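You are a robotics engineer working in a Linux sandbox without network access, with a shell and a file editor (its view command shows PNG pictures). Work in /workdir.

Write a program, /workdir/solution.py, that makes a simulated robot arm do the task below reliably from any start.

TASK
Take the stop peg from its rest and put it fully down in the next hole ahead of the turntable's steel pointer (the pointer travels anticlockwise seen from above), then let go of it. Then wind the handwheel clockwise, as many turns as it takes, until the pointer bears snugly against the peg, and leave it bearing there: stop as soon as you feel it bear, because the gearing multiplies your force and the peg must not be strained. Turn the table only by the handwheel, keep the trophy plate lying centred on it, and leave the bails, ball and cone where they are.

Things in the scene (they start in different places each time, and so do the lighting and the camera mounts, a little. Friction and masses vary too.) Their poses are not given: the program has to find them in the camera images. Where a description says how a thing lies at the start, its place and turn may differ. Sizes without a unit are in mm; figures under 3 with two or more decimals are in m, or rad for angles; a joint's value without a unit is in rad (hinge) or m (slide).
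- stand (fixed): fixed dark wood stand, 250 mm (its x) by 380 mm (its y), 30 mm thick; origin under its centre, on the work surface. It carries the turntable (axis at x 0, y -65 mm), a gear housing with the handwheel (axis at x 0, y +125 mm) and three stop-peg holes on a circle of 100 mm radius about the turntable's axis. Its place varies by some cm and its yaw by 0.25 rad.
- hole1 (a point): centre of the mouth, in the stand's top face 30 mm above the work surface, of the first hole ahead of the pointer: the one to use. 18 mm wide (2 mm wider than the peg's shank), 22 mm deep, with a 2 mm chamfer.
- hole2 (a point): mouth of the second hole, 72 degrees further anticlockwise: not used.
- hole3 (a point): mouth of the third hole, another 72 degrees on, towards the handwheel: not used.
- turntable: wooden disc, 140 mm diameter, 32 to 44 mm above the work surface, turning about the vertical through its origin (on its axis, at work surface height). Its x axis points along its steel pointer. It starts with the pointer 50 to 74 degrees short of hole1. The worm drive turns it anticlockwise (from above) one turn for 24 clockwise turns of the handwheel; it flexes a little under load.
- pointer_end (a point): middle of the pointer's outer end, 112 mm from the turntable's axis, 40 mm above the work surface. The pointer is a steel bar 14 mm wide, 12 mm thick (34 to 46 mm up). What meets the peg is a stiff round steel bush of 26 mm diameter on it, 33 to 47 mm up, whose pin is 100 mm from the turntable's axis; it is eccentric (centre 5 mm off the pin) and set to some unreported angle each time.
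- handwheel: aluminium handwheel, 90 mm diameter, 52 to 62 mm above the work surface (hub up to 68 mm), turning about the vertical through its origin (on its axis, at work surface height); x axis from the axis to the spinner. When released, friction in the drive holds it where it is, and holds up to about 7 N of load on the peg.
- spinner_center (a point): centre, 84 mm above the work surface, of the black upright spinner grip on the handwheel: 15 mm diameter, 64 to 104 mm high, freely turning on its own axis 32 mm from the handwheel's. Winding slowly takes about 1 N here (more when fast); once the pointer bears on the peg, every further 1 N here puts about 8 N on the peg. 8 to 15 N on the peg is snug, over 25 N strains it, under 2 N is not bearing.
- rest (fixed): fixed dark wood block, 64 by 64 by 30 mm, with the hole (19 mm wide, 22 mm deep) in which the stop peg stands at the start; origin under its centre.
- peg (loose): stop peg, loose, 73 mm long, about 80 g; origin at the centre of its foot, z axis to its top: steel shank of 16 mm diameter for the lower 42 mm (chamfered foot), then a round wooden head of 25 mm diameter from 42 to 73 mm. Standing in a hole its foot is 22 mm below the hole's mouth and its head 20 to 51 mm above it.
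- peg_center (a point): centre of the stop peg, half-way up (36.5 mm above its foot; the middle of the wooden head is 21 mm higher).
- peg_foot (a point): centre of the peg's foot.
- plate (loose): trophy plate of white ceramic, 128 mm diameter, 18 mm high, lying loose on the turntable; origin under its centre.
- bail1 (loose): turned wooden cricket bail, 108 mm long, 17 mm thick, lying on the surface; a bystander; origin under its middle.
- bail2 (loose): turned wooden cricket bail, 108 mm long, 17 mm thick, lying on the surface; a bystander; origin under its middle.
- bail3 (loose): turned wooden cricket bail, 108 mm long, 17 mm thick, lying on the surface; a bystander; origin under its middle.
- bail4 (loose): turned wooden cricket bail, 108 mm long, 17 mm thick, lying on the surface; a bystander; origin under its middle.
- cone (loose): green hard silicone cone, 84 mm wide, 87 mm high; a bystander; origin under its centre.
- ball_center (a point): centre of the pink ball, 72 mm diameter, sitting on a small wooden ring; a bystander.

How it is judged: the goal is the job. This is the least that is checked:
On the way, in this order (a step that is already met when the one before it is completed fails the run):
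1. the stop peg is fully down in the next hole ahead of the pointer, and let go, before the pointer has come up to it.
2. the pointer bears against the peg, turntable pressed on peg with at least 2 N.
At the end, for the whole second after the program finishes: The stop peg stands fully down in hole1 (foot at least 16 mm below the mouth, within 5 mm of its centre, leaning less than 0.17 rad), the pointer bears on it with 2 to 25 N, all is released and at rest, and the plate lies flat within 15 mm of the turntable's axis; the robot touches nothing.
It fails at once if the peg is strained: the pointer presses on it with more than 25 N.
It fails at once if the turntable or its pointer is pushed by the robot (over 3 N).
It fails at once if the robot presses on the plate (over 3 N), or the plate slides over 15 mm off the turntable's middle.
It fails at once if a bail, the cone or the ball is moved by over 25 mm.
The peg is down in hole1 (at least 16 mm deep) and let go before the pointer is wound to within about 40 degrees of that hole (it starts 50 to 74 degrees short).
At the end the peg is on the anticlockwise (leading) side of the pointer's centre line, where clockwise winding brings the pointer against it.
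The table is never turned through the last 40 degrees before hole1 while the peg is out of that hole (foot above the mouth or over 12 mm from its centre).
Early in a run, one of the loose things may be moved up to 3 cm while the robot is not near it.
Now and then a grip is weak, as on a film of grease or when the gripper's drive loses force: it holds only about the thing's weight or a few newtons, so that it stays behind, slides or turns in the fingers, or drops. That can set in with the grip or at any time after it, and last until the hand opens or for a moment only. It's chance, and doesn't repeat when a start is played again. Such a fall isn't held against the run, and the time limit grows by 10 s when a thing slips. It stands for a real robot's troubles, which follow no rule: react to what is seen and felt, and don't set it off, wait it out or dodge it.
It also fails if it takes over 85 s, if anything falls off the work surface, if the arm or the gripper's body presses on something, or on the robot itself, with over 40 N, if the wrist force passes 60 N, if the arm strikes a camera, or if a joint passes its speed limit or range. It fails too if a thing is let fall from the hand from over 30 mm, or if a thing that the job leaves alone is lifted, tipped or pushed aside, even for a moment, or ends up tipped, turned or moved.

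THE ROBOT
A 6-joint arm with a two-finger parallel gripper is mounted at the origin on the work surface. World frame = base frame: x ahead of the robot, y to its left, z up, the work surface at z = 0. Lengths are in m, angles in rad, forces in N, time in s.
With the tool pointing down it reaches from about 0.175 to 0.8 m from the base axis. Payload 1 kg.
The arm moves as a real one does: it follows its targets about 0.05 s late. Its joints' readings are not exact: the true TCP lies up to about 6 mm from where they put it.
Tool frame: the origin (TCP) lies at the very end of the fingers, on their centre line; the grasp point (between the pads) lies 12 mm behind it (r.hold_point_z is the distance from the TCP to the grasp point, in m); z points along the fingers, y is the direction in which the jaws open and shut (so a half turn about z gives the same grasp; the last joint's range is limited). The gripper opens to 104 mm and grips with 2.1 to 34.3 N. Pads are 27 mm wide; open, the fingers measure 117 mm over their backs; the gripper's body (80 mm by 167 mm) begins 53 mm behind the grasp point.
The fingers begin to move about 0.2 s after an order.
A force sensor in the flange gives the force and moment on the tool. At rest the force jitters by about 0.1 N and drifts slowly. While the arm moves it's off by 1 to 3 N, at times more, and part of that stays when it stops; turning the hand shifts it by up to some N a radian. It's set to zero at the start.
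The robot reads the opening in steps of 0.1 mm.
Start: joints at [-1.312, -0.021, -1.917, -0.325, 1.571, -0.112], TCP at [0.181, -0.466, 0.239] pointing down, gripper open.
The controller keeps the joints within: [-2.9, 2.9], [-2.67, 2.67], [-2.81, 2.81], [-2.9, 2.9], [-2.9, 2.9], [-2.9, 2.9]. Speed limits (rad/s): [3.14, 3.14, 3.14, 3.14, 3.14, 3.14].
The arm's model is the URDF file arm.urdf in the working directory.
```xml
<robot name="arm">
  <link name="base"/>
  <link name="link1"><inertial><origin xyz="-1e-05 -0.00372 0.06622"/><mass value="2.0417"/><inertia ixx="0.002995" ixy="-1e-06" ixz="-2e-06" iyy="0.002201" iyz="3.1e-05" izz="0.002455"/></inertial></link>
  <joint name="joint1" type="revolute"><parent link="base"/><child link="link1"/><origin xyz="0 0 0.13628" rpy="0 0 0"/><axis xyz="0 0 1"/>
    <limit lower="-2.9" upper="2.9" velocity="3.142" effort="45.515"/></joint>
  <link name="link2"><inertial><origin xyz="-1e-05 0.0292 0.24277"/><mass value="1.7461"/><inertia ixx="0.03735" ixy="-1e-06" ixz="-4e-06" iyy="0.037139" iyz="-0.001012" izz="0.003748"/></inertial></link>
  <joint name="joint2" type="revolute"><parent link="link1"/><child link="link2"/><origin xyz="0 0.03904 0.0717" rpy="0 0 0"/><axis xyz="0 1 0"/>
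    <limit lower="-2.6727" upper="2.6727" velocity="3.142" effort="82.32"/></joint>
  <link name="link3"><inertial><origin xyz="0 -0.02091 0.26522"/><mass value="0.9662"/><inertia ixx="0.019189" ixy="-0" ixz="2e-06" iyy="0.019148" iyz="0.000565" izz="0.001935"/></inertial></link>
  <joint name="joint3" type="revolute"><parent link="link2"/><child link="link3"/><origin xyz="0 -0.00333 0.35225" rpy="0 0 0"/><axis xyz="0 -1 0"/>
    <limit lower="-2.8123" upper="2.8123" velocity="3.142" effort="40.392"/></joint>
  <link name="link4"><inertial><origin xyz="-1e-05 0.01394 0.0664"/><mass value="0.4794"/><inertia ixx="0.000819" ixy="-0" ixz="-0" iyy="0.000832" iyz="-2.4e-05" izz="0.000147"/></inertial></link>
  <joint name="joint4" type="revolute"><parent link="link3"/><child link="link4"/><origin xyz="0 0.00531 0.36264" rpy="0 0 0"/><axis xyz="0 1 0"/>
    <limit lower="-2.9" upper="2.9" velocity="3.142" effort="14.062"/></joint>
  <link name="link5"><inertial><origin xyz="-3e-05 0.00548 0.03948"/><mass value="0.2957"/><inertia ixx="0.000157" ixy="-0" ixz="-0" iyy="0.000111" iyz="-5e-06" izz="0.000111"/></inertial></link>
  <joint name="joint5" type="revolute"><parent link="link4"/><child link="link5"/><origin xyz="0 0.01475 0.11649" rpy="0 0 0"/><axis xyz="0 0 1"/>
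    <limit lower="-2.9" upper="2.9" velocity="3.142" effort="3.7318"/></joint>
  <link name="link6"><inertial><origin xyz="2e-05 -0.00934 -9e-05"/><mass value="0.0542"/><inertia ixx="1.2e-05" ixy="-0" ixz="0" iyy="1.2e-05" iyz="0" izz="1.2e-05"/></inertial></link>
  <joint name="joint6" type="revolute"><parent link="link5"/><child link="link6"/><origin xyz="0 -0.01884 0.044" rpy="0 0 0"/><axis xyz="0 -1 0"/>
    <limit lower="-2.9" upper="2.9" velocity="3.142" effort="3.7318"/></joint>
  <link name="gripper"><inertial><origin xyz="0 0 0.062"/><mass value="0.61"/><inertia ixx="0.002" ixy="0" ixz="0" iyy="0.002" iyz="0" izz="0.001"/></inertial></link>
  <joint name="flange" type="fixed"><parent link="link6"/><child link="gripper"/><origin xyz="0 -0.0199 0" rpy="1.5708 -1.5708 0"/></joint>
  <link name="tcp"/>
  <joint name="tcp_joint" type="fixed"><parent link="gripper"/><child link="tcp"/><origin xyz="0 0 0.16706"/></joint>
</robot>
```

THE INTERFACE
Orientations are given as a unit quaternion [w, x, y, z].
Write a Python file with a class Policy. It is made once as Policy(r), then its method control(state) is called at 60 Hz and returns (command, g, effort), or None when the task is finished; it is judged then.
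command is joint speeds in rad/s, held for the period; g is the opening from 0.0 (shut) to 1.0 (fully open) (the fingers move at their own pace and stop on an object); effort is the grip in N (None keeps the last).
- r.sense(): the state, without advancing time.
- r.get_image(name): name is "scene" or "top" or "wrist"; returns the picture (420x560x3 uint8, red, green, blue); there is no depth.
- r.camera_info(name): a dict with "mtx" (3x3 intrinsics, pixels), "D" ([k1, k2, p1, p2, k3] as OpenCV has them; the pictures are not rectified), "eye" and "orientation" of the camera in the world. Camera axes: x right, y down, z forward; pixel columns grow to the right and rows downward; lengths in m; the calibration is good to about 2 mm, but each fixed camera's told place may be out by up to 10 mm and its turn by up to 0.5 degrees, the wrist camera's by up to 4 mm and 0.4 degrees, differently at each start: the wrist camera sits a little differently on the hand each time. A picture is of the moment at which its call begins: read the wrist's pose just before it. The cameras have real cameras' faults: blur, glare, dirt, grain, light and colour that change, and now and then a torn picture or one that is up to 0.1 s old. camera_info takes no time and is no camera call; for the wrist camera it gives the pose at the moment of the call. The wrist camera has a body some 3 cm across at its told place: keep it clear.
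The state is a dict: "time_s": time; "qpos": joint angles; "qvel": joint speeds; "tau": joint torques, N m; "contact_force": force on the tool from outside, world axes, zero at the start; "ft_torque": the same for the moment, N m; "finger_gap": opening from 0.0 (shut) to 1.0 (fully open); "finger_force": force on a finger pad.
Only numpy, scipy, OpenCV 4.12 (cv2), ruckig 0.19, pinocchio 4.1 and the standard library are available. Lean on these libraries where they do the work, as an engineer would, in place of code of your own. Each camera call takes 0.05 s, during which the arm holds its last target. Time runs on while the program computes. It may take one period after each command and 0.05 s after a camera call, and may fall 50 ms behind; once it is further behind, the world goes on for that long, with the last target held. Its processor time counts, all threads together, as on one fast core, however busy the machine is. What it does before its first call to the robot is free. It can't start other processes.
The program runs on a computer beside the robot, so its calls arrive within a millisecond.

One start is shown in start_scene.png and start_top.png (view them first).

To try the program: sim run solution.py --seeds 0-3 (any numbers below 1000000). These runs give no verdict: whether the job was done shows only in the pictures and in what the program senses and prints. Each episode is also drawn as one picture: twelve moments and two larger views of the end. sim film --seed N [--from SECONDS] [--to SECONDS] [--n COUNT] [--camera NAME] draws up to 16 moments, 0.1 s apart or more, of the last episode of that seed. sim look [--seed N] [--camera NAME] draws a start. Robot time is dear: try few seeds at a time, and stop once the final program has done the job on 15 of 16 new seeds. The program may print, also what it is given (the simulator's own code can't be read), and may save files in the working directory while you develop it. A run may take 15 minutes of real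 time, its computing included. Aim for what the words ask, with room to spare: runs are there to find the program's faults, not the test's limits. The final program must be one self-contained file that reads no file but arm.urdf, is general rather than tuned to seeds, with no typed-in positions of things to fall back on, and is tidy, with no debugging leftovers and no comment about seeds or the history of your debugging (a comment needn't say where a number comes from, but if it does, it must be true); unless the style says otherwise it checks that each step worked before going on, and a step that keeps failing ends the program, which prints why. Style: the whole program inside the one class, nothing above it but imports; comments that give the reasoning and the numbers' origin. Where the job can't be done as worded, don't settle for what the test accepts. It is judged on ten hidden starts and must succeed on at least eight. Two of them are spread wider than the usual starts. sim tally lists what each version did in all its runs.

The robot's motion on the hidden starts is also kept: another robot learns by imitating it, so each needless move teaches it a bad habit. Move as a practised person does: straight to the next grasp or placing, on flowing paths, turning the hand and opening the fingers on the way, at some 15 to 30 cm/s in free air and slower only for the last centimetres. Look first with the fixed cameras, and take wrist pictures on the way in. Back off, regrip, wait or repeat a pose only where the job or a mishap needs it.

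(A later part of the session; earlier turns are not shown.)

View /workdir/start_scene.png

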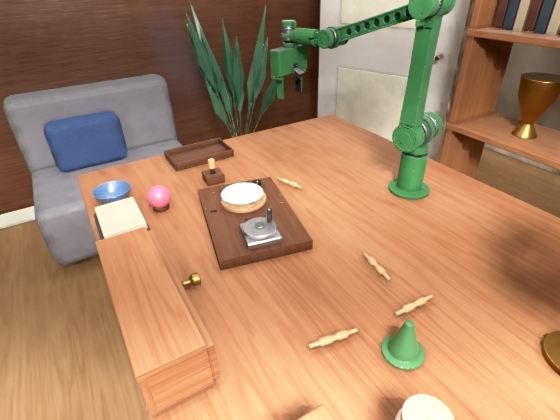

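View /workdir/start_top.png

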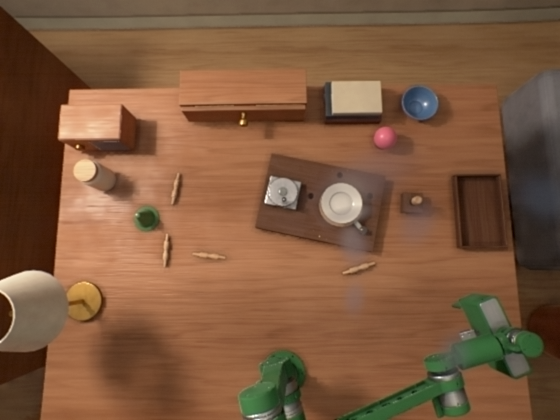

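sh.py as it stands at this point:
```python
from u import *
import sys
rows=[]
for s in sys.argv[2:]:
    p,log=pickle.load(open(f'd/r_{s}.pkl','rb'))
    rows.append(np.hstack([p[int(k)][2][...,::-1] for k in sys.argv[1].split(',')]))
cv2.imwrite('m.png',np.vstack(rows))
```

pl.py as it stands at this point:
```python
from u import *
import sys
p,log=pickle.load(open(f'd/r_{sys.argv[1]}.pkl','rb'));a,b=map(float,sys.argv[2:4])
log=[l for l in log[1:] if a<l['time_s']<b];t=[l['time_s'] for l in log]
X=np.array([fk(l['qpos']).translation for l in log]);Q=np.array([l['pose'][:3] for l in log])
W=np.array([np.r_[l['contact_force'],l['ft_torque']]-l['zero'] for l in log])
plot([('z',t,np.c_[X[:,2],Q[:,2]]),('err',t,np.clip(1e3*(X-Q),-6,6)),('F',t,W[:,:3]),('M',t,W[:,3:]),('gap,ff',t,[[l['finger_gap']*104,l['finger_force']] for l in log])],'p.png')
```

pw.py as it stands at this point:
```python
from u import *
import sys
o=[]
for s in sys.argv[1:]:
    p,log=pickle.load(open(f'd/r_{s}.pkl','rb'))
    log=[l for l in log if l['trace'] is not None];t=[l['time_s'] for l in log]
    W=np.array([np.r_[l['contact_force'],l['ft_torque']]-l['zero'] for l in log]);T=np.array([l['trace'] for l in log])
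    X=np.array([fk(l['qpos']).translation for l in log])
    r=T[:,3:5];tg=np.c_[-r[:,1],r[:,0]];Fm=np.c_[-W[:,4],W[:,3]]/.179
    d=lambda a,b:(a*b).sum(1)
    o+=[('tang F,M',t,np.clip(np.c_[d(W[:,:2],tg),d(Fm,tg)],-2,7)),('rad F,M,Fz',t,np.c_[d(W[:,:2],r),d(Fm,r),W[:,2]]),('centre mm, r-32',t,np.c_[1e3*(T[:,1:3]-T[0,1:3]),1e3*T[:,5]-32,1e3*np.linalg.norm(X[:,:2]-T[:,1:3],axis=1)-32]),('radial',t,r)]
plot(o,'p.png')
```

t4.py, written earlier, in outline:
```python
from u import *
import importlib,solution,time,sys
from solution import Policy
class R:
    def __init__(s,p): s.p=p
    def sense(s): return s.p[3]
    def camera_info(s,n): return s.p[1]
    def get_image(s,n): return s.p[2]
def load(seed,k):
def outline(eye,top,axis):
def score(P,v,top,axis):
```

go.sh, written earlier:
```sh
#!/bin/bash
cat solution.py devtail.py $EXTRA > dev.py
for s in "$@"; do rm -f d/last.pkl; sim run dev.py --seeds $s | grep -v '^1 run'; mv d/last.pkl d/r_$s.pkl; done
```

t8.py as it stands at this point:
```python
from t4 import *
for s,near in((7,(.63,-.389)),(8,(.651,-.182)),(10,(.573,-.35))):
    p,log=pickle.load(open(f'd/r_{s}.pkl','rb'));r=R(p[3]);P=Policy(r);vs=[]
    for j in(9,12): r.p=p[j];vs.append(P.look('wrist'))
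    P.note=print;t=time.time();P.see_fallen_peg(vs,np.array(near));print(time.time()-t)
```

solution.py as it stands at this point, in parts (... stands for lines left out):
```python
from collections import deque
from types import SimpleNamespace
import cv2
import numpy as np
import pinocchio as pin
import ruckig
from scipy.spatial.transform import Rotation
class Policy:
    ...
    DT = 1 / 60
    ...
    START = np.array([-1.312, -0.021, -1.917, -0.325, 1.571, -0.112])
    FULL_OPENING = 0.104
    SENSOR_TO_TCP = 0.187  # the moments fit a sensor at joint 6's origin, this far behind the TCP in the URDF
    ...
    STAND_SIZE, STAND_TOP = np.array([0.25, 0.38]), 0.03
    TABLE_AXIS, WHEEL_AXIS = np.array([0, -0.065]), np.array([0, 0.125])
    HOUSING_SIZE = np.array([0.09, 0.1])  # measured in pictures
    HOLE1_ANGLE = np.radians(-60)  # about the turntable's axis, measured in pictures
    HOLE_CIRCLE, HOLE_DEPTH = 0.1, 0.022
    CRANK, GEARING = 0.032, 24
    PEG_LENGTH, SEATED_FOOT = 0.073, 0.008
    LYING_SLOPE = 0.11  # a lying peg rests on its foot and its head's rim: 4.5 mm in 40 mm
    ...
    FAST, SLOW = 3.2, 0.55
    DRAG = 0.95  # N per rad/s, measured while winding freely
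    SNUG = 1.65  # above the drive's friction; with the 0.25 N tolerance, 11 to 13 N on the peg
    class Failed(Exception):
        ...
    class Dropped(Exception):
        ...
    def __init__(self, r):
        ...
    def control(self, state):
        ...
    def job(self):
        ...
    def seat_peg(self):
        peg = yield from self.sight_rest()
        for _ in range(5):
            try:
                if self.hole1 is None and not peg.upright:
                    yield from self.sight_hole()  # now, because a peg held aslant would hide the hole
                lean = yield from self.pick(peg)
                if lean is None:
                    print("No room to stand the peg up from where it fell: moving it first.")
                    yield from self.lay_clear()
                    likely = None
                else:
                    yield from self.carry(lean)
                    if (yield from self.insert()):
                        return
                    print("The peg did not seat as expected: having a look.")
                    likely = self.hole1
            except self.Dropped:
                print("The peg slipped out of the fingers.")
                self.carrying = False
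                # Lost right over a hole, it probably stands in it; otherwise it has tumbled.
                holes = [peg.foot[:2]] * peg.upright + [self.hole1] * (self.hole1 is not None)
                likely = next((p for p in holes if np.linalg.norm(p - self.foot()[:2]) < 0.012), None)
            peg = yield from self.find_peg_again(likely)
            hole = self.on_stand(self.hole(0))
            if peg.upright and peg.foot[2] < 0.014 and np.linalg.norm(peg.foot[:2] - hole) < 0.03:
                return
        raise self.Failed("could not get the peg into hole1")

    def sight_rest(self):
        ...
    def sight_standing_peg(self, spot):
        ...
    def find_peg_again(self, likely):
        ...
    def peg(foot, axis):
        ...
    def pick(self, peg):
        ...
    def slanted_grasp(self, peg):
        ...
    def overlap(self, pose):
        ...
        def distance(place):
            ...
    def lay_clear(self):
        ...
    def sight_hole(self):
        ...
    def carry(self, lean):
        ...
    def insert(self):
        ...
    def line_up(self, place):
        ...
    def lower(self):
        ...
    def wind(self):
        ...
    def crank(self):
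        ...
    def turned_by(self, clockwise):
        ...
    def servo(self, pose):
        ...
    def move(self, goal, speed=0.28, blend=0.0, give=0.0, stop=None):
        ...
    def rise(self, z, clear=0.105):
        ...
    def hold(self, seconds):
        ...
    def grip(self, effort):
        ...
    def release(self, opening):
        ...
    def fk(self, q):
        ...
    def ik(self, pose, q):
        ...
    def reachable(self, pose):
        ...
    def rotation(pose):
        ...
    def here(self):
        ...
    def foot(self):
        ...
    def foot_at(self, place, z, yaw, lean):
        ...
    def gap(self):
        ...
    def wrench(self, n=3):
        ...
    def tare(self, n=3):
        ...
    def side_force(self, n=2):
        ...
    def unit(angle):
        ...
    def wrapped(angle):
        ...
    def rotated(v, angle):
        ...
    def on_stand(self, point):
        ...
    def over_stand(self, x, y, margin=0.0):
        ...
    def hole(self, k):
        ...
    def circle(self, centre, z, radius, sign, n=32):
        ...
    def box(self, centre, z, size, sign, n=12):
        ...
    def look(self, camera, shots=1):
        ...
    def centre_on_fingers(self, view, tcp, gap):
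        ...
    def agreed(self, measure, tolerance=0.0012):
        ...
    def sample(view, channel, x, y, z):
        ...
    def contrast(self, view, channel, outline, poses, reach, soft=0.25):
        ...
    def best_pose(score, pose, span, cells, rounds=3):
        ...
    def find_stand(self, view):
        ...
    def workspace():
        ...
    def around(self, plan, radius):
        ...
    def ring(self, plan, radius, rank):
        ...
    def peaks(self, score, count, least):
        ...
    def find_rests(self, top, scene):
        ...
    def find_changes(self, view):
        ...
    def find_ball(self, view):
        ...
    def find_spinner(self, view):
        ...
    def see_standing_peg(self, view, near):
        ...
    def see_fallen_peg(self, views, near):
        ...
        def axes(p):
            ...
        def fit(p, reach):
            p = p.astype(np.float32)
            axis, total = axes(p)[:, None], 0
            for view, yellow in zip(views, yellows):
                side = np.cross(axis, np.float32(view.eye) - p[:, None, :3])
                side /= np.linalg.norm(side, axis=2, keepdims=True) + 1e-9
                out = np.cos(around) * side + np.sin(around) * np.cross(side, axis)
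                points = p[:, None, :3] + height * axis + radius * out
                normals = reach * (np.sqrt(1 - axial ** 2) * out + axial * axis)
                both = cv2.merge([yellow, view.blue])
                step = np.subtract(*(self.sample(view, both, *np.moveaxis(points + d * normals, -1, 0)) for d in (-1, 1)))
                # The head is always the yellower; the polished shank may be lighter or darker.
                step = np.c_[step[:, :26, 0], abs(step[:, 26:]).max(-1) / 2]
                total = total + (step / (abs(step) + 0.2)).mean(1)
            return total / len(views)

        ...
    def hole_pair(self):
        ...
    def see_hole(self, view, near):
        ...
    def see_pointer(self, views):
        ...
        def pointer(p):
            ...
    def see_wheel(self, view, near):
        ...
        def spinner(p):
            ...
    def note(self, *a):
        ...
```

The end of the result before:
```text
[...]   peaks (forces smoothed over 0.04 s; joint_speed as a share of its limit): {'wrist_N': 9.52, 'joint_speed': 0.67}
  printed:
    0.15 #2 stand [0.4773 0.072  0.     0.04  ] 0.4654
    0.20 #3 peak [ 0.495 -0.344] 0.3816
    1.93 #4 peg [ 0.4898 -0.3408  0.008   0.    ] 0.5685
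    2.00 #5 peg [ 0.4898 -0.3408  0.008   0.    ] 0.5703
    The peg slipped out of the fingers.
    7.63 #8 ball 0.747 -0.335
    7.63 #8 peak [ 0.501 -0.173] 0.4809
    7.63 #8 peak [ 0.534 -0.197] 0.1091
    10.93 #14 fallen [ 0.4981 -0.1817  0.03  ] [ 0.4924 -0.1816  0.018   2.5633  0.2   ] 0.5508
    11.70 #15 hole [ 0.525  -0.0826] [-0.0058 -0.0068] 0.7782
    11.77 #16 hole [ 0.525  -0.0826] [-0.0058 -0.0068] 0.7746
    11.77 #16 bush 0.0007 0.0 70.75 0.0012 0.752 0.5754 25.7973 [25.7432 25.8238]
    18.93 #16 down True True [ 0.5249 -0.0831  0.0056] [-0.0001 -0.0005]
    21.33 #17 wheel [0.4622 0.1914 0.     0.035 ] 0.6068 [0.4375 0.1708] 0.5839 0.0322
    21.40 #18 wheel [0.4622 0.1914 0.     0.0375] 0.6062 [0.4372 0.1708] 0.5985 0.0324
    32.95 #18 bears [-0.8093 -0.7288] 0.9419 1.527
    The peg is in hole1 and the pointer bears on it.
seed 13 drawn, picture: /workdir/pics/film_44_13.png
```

```bash
cd /workdir; python sh.py 10,13,16 12 7; python pl.py 12 12 22; cp p.png p2.png; python pw.py 12
```

View /workdir/pics/film_43_12.png

View /workdir/m.png

View /workdir/p.png

View /workdir/p2.png

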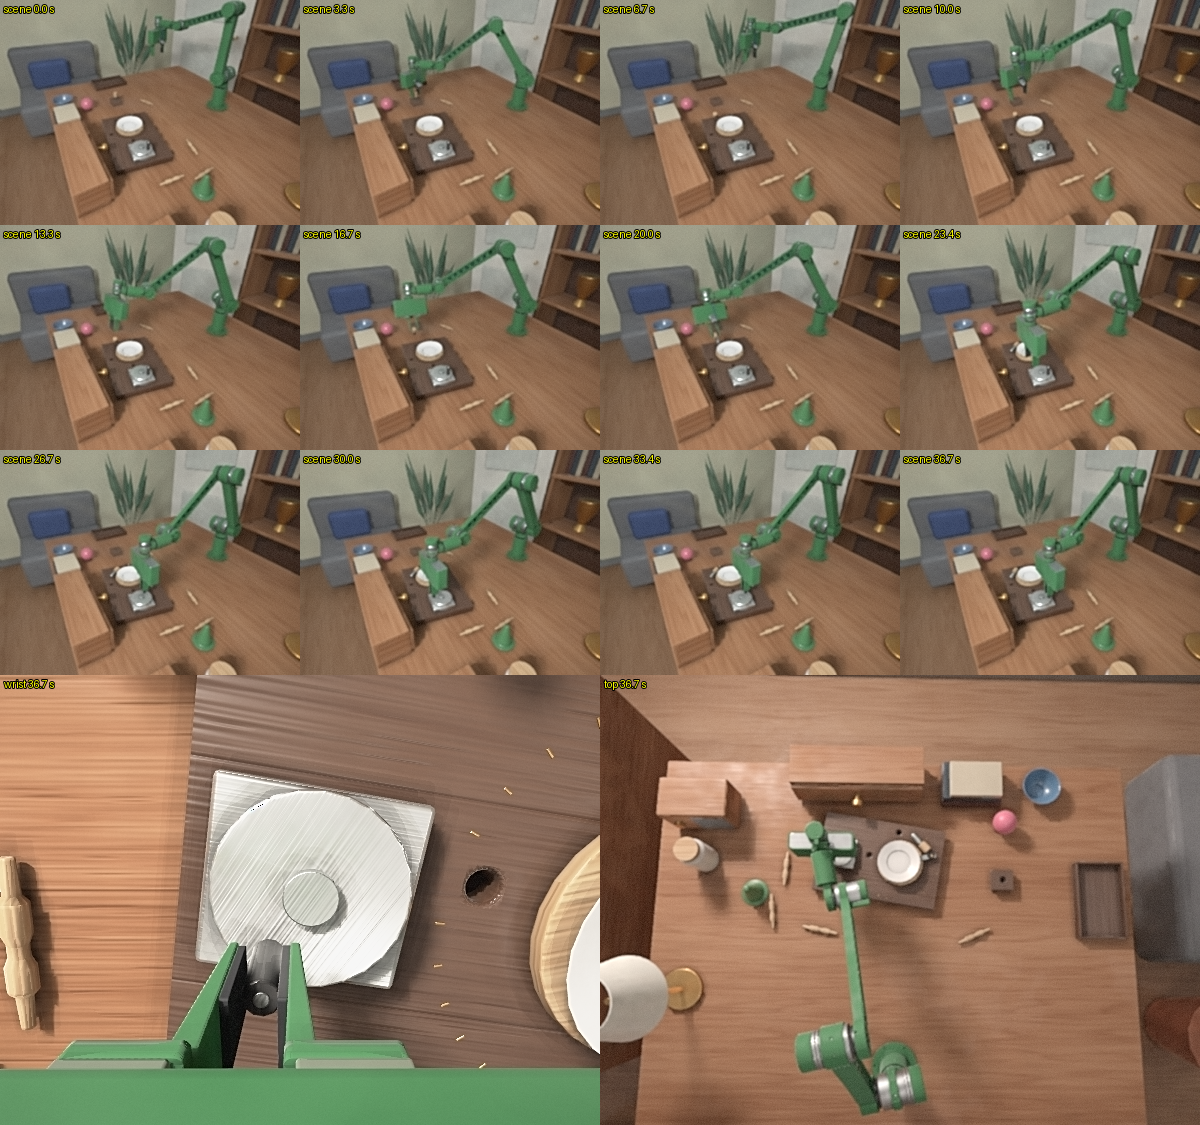

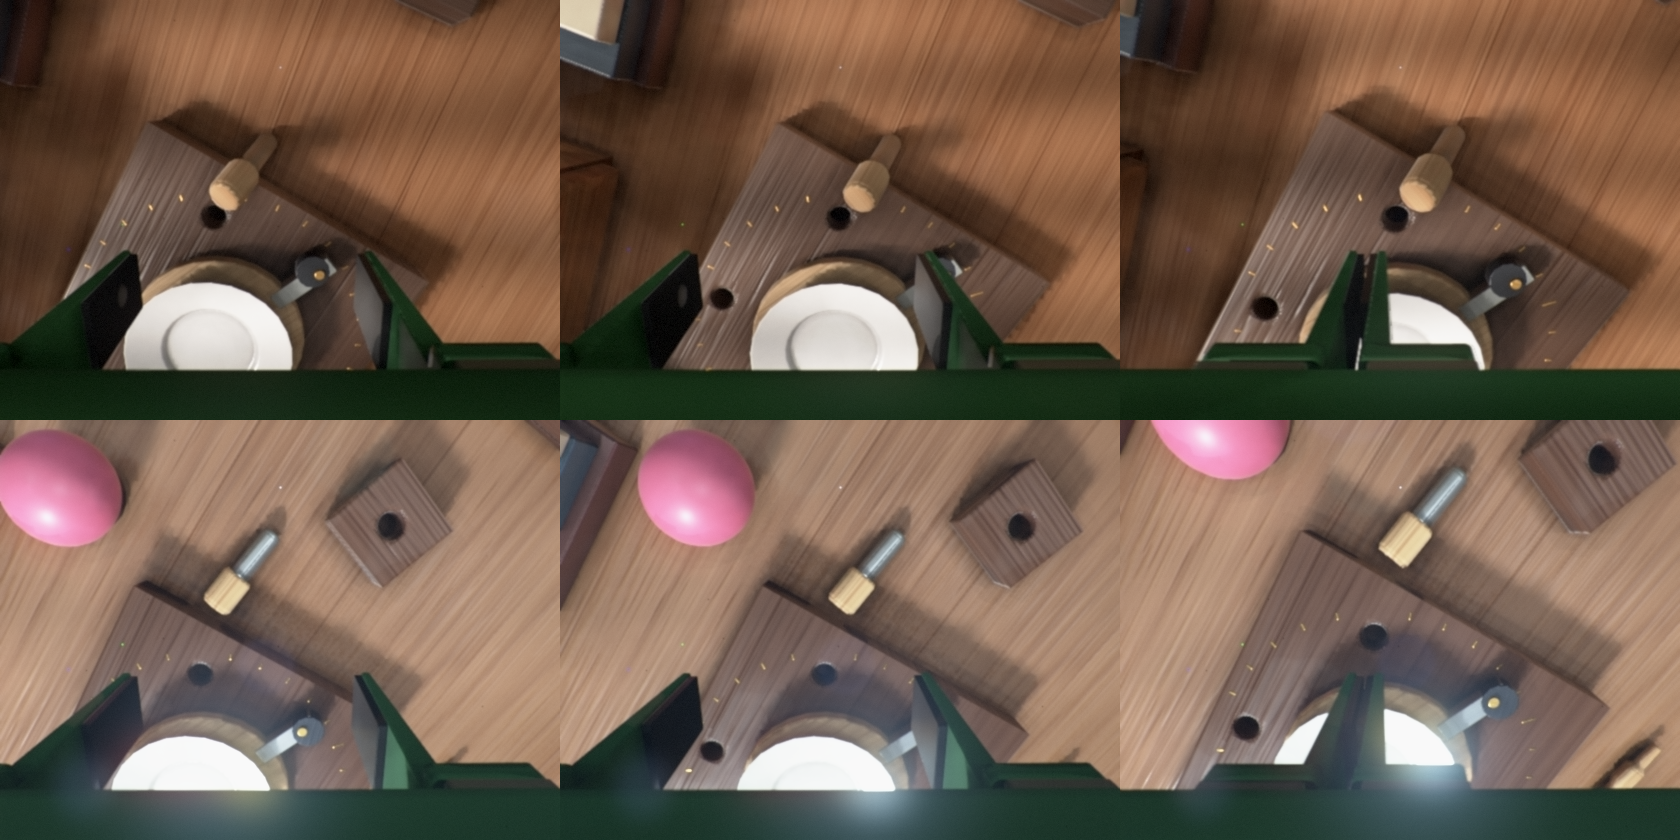

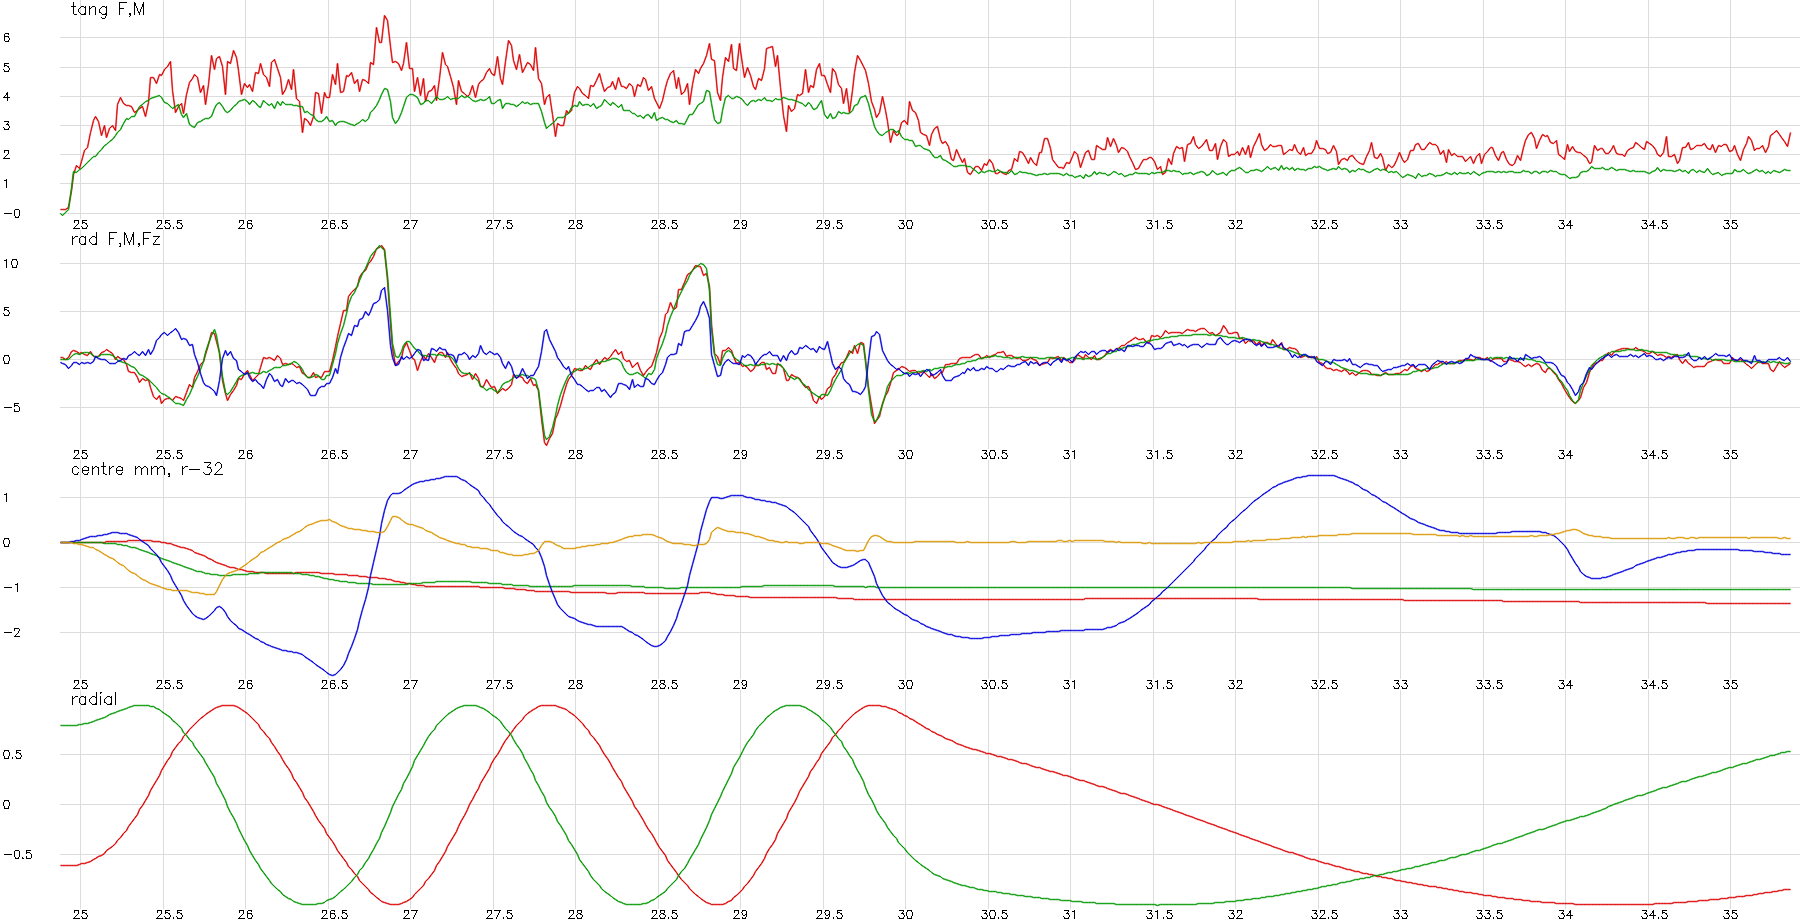

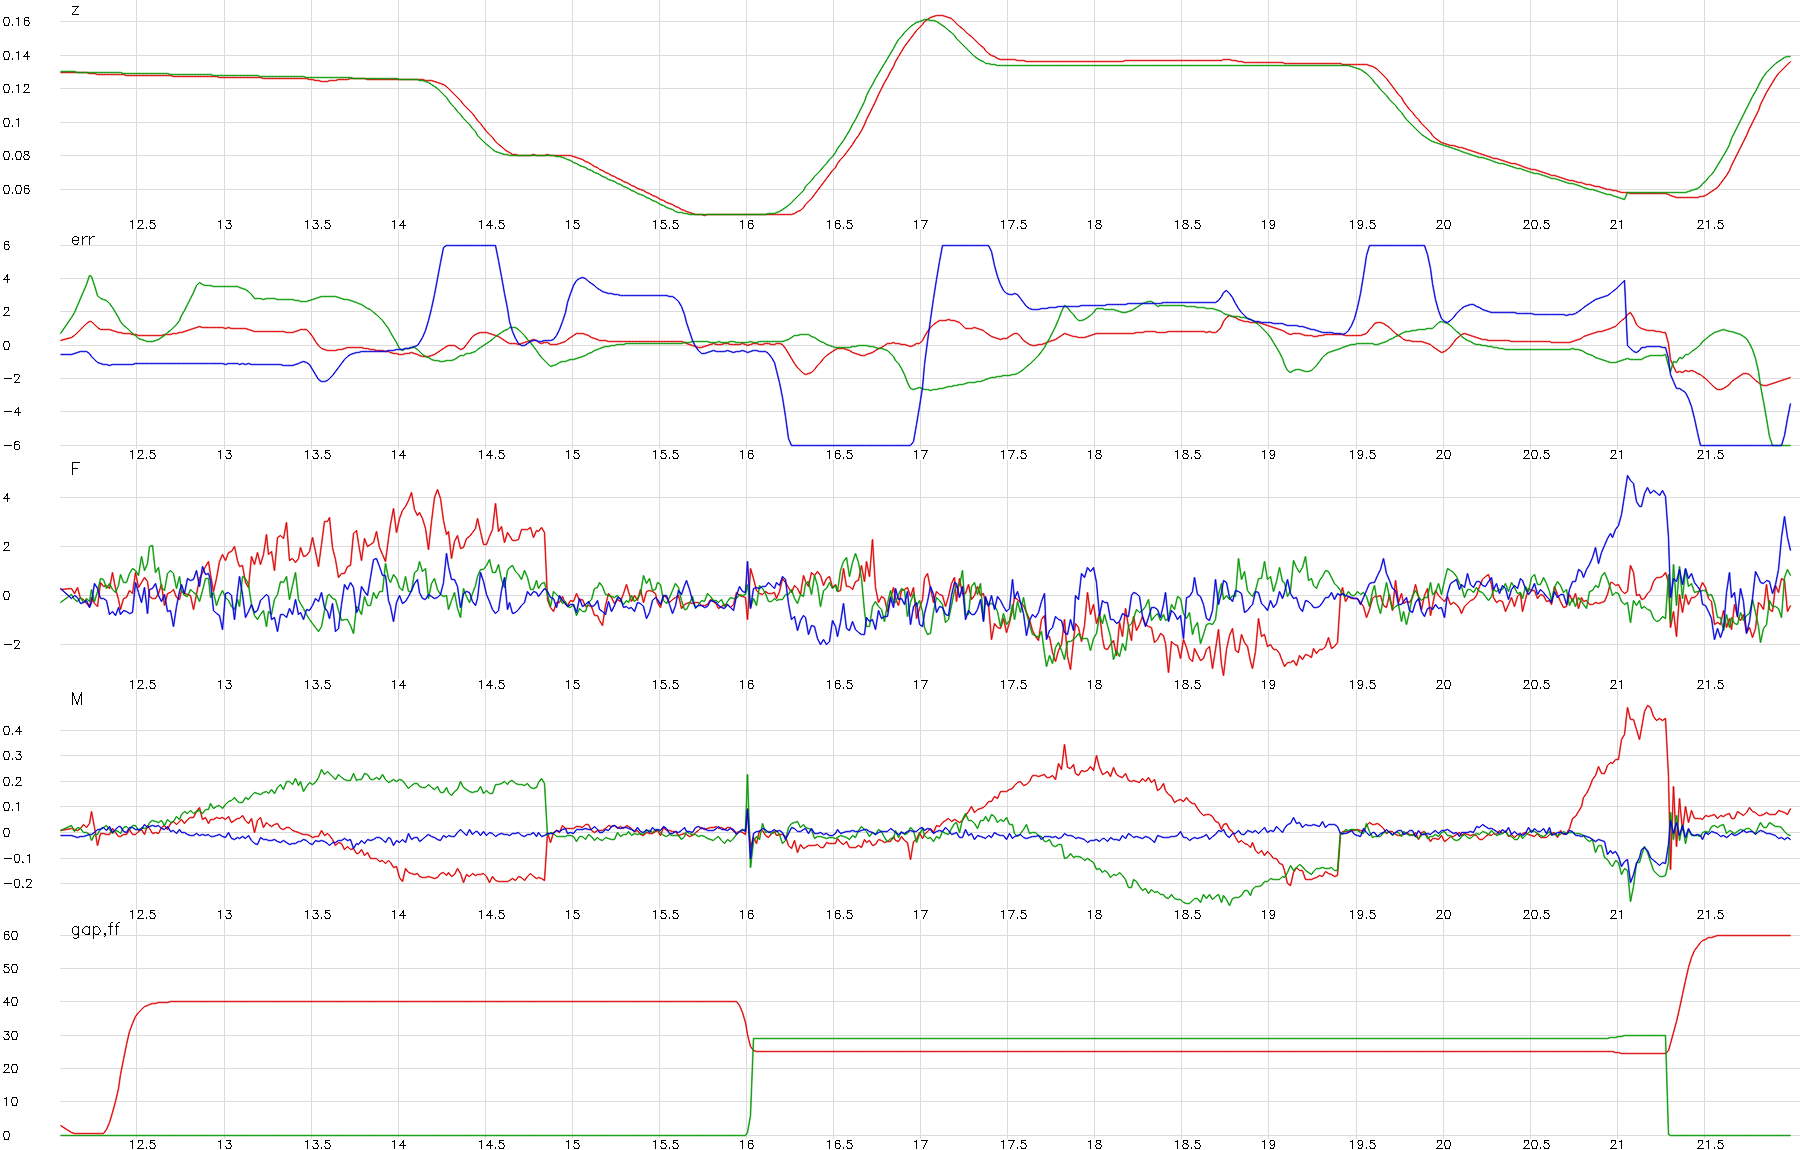

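```bash
cd /workdir; python - <<'E'
s=open('solution.py').read()
def rep(a,b):
    global s
    assert s.count(a)==1,a
    s=s.replace(a,b)
rep('''            return total / len(views)
''','''            x, y, z = (p[:, :3] - 0.0575 * axis[:, 0]).T
            sunk = (z < -0.004) | (self.over_stand(x, y, -0.012) & (z < 0.026) & (p[:, 4] < 1.3))
            return total / len(views) - sunk  # only an upright foot, in a hole, can be inside the stand
''')
rep('''                    if (yield from self.insert()):
                        return
                    print("The peg did not seat as expected: having a look.")
''','''                    # Touch alone is trusted only if the peg was taken upright, so that its foot is well known.
                    if (yield from self.insert()) and peg.upright:
                        return
                    print("Not sure that the peg is seated: having a look.")
''')
open('solution.py','w').write(s)
E
cat > t8.py <<'E'
from t4 import *
for s,near,st in((12,(.645,-.131),(.63,.056,0,-.153)),(7,(.612,-.329),(.536,-.124,0,.073)),(13,(.501,-.173),(.475,.073,0,.04))):
    p,log=pickle.load(open(f'd/r_{s}.pkl','rb'));r=R(p[3]);P=Policy(r);vs=[];P.stand=np.array(st)
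    for j in(10,13): r.p=p[j];vs.append(P.look('wrist'))
    P.note=print;t=time.time();P.see_fallen_peg(vs,np.array(near));print(time.time()-t)
E
python t8.py
cat > x4.py <<'E'
class Policy(Policy):
    t0=None;t1=None;over=False
    def control(s,st):
        o=super().control(st);t=st['time_s']
        if o is None: return o
        if s.carrying and s.t0 is None: s.t0=t
        if s.trace and s.t1 is None: s.t1=t
        if s.t0 and .9<t-s.t0<.9+SL: o=(o[0],.25,o[2])
        if s.t1 and t-s.t1>TW and not s.over:
            if o[1]>0: s.over=True
            elif MODE=='weak': o=(o[0],o[1],2.1)
            elif t-s.t1<TW+.2: o=(o[0],.35,o[2])
        return o
E
(echo "SL=.06;TW=2.3;MODE='weak'"; cat x4.py) > x.py; EXTRA=x.py ./go.sh 14;(echo "SL=.04;TW=4.5;MODE='open'"; cat x4.py) > x.py; EXTRA=x.py ./go.sh 15
```

```text
fallen [ 0.6443 -0.1303  0.065 ] [ 0.6432 -0.1397  0.073   4.7827  0.95  ] 0.44143108
0.8817229270935059
fallen [ 0.6178 -0.329   0.02  ] [ 0.6186 -0.3328  0.017   1.4734  0.3   ] 0.574747
0.8907713890075684
fallen [ 0.4974 -0.1817  0.0317] [ 0.4921 -0.1817  0.017   2.5633  0.2   ] 0.5464215
0.7570481300354004
seed 14: ran (26.62 s)
  peaks (forces smoothed over 0.04 s; joint_speed as a share of its limit): {'wrist_N': 8.74, 'joint_speed': 0.24}
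  printed:
    0.15 #2 stand [ 0.553  -0.0313  0.      0.1933] 0.4876
    0.20 #3 peak [ 0.588 -0.362] 0.4515
    0.20 #3 peak [ 0.579 -0.41 ] 0.1509
    2.23 #4 peg [ 0.5906 -0.3659  0.008   0.    ] 0.5395
    2.30 #5 peg [ 0.5906 -0.3659  0.008   0.    ] 0.5476
    5.10 #6 hole [ 0.633  -0.1752] [ 0.0005 -0.0028] 0.7451
    5.17 #7 hole [ 0.633  -0.1749] [ 0.0005 -0.0025] 0.745
    5.17 #7 bush 0.0013 -0.015 62.0 0.0009 0.6669 0.3325 20.495 [20.2989 20.7029]
    8.03 #7 down False True [ 0.6337 -0.1765  0.0163] [ 0.0007 -0.0015]
    Not sure that the peg is seated: having a look.
    9.28 #8 peg [ 0.633  -0.1749  0.008   0.    ] 0.6246
    9.35 #9 peg [ 0.6327 -0.1753  0.008   0.    ] 0.6223
    10.88 #10 wheel [ 0.5303  0.086  -0.0037  0.1883] 0.5134 [0.558 0.102] 0.6195 0.032
    10.95 #11 wheel [ 0.5303  0.0864 -0.003   0.1783] 0.5185 [0.558  0.1021] 0.6207 0.0319
    The spinner slipped in the fingers: taking it again.
    15.72 #12 wheel [ 0.5307  0.0864 -0.003   0.1933] 0.5037 [0.5621 0.0842] 0.6106 0.0315
    15.78 #13 wheel [ 0.5307  0.0864 -0.0022  0.1858] 0.5059 [0.5628 0.0842] 0.6132 0.0322
    24.45 #13 bears [-1.3644 -0.9604] 0.9639 1.4634
    The peg is in hole1 and the pointer bears on it.
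seed 14 drawn, picture: /workdir/pics/film_45_14.png
seed 15: ran (22.72 s)
  peaks (forces smoothed over 0.04 s; joint_speed as a share of its limit): {'wrist_N': 12.44, 'joint_speed': 0.21}
  printed:
    0.15 #2 stand [ 0.538   0.036   0.     -0.0133] 0.5224
    0.20 #3 peak [ 0.513 -0.257] 0.4979
    2.10 #4 peg [ 0.5159 -0.258   0.008   0.    ] 0.5677
    2.17 #5 peg [ 0.5159 -0.258   0.008   0.    ] 0.5642
    4.80 #6 hole [ 0.5934 -0.1172] [ 0.006  -0.0005] 0.775
    4.87 #7 hole [ 0.5932 -0.1177] [ 0.0058 -0.001 ] 0.773
    4.87 #7 bush 0.0027 0.0025 54.0 0.0012 0.7178 0.6412 17.2143 [17.0136 17.4246]
    6.50 #7 down True True [ 0.5937 -0.1192  0.008 ] [ 0.0005 -0.0014]
    8.68 #8 wheel [ 0.5441  0.1594 -0.0022 -0.0108] 0.5832 [0.5112 0.1642] 0.4753 0.0333
    8.75 #9 wheel [ 0.5441  0.1594 -0.0022 -0.0133] 0.5893 [0.511  0.1644] 0.479 0.0335
    The spinner slipped in the fingers: taking it again.
    15.68 #10 wheel [ 0.543   0.159  -0.0022 -0.0083] 0.5187 [0.5473 0.1914] 0.6348 0.0327
    15.75 #11 wheel [ 0.543   0.159  -0.0022 -0.0133] 0.5193 [0.5473 0.1912] 0.635 0.0325
    20.55 #11 bears [-0.9636 -0.5526] 0.8168 1.473
    The peg is in hole1 and the pointer bears on it.
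seed 15 drawn, picture: /workdir/pics/film_46_15.png
```

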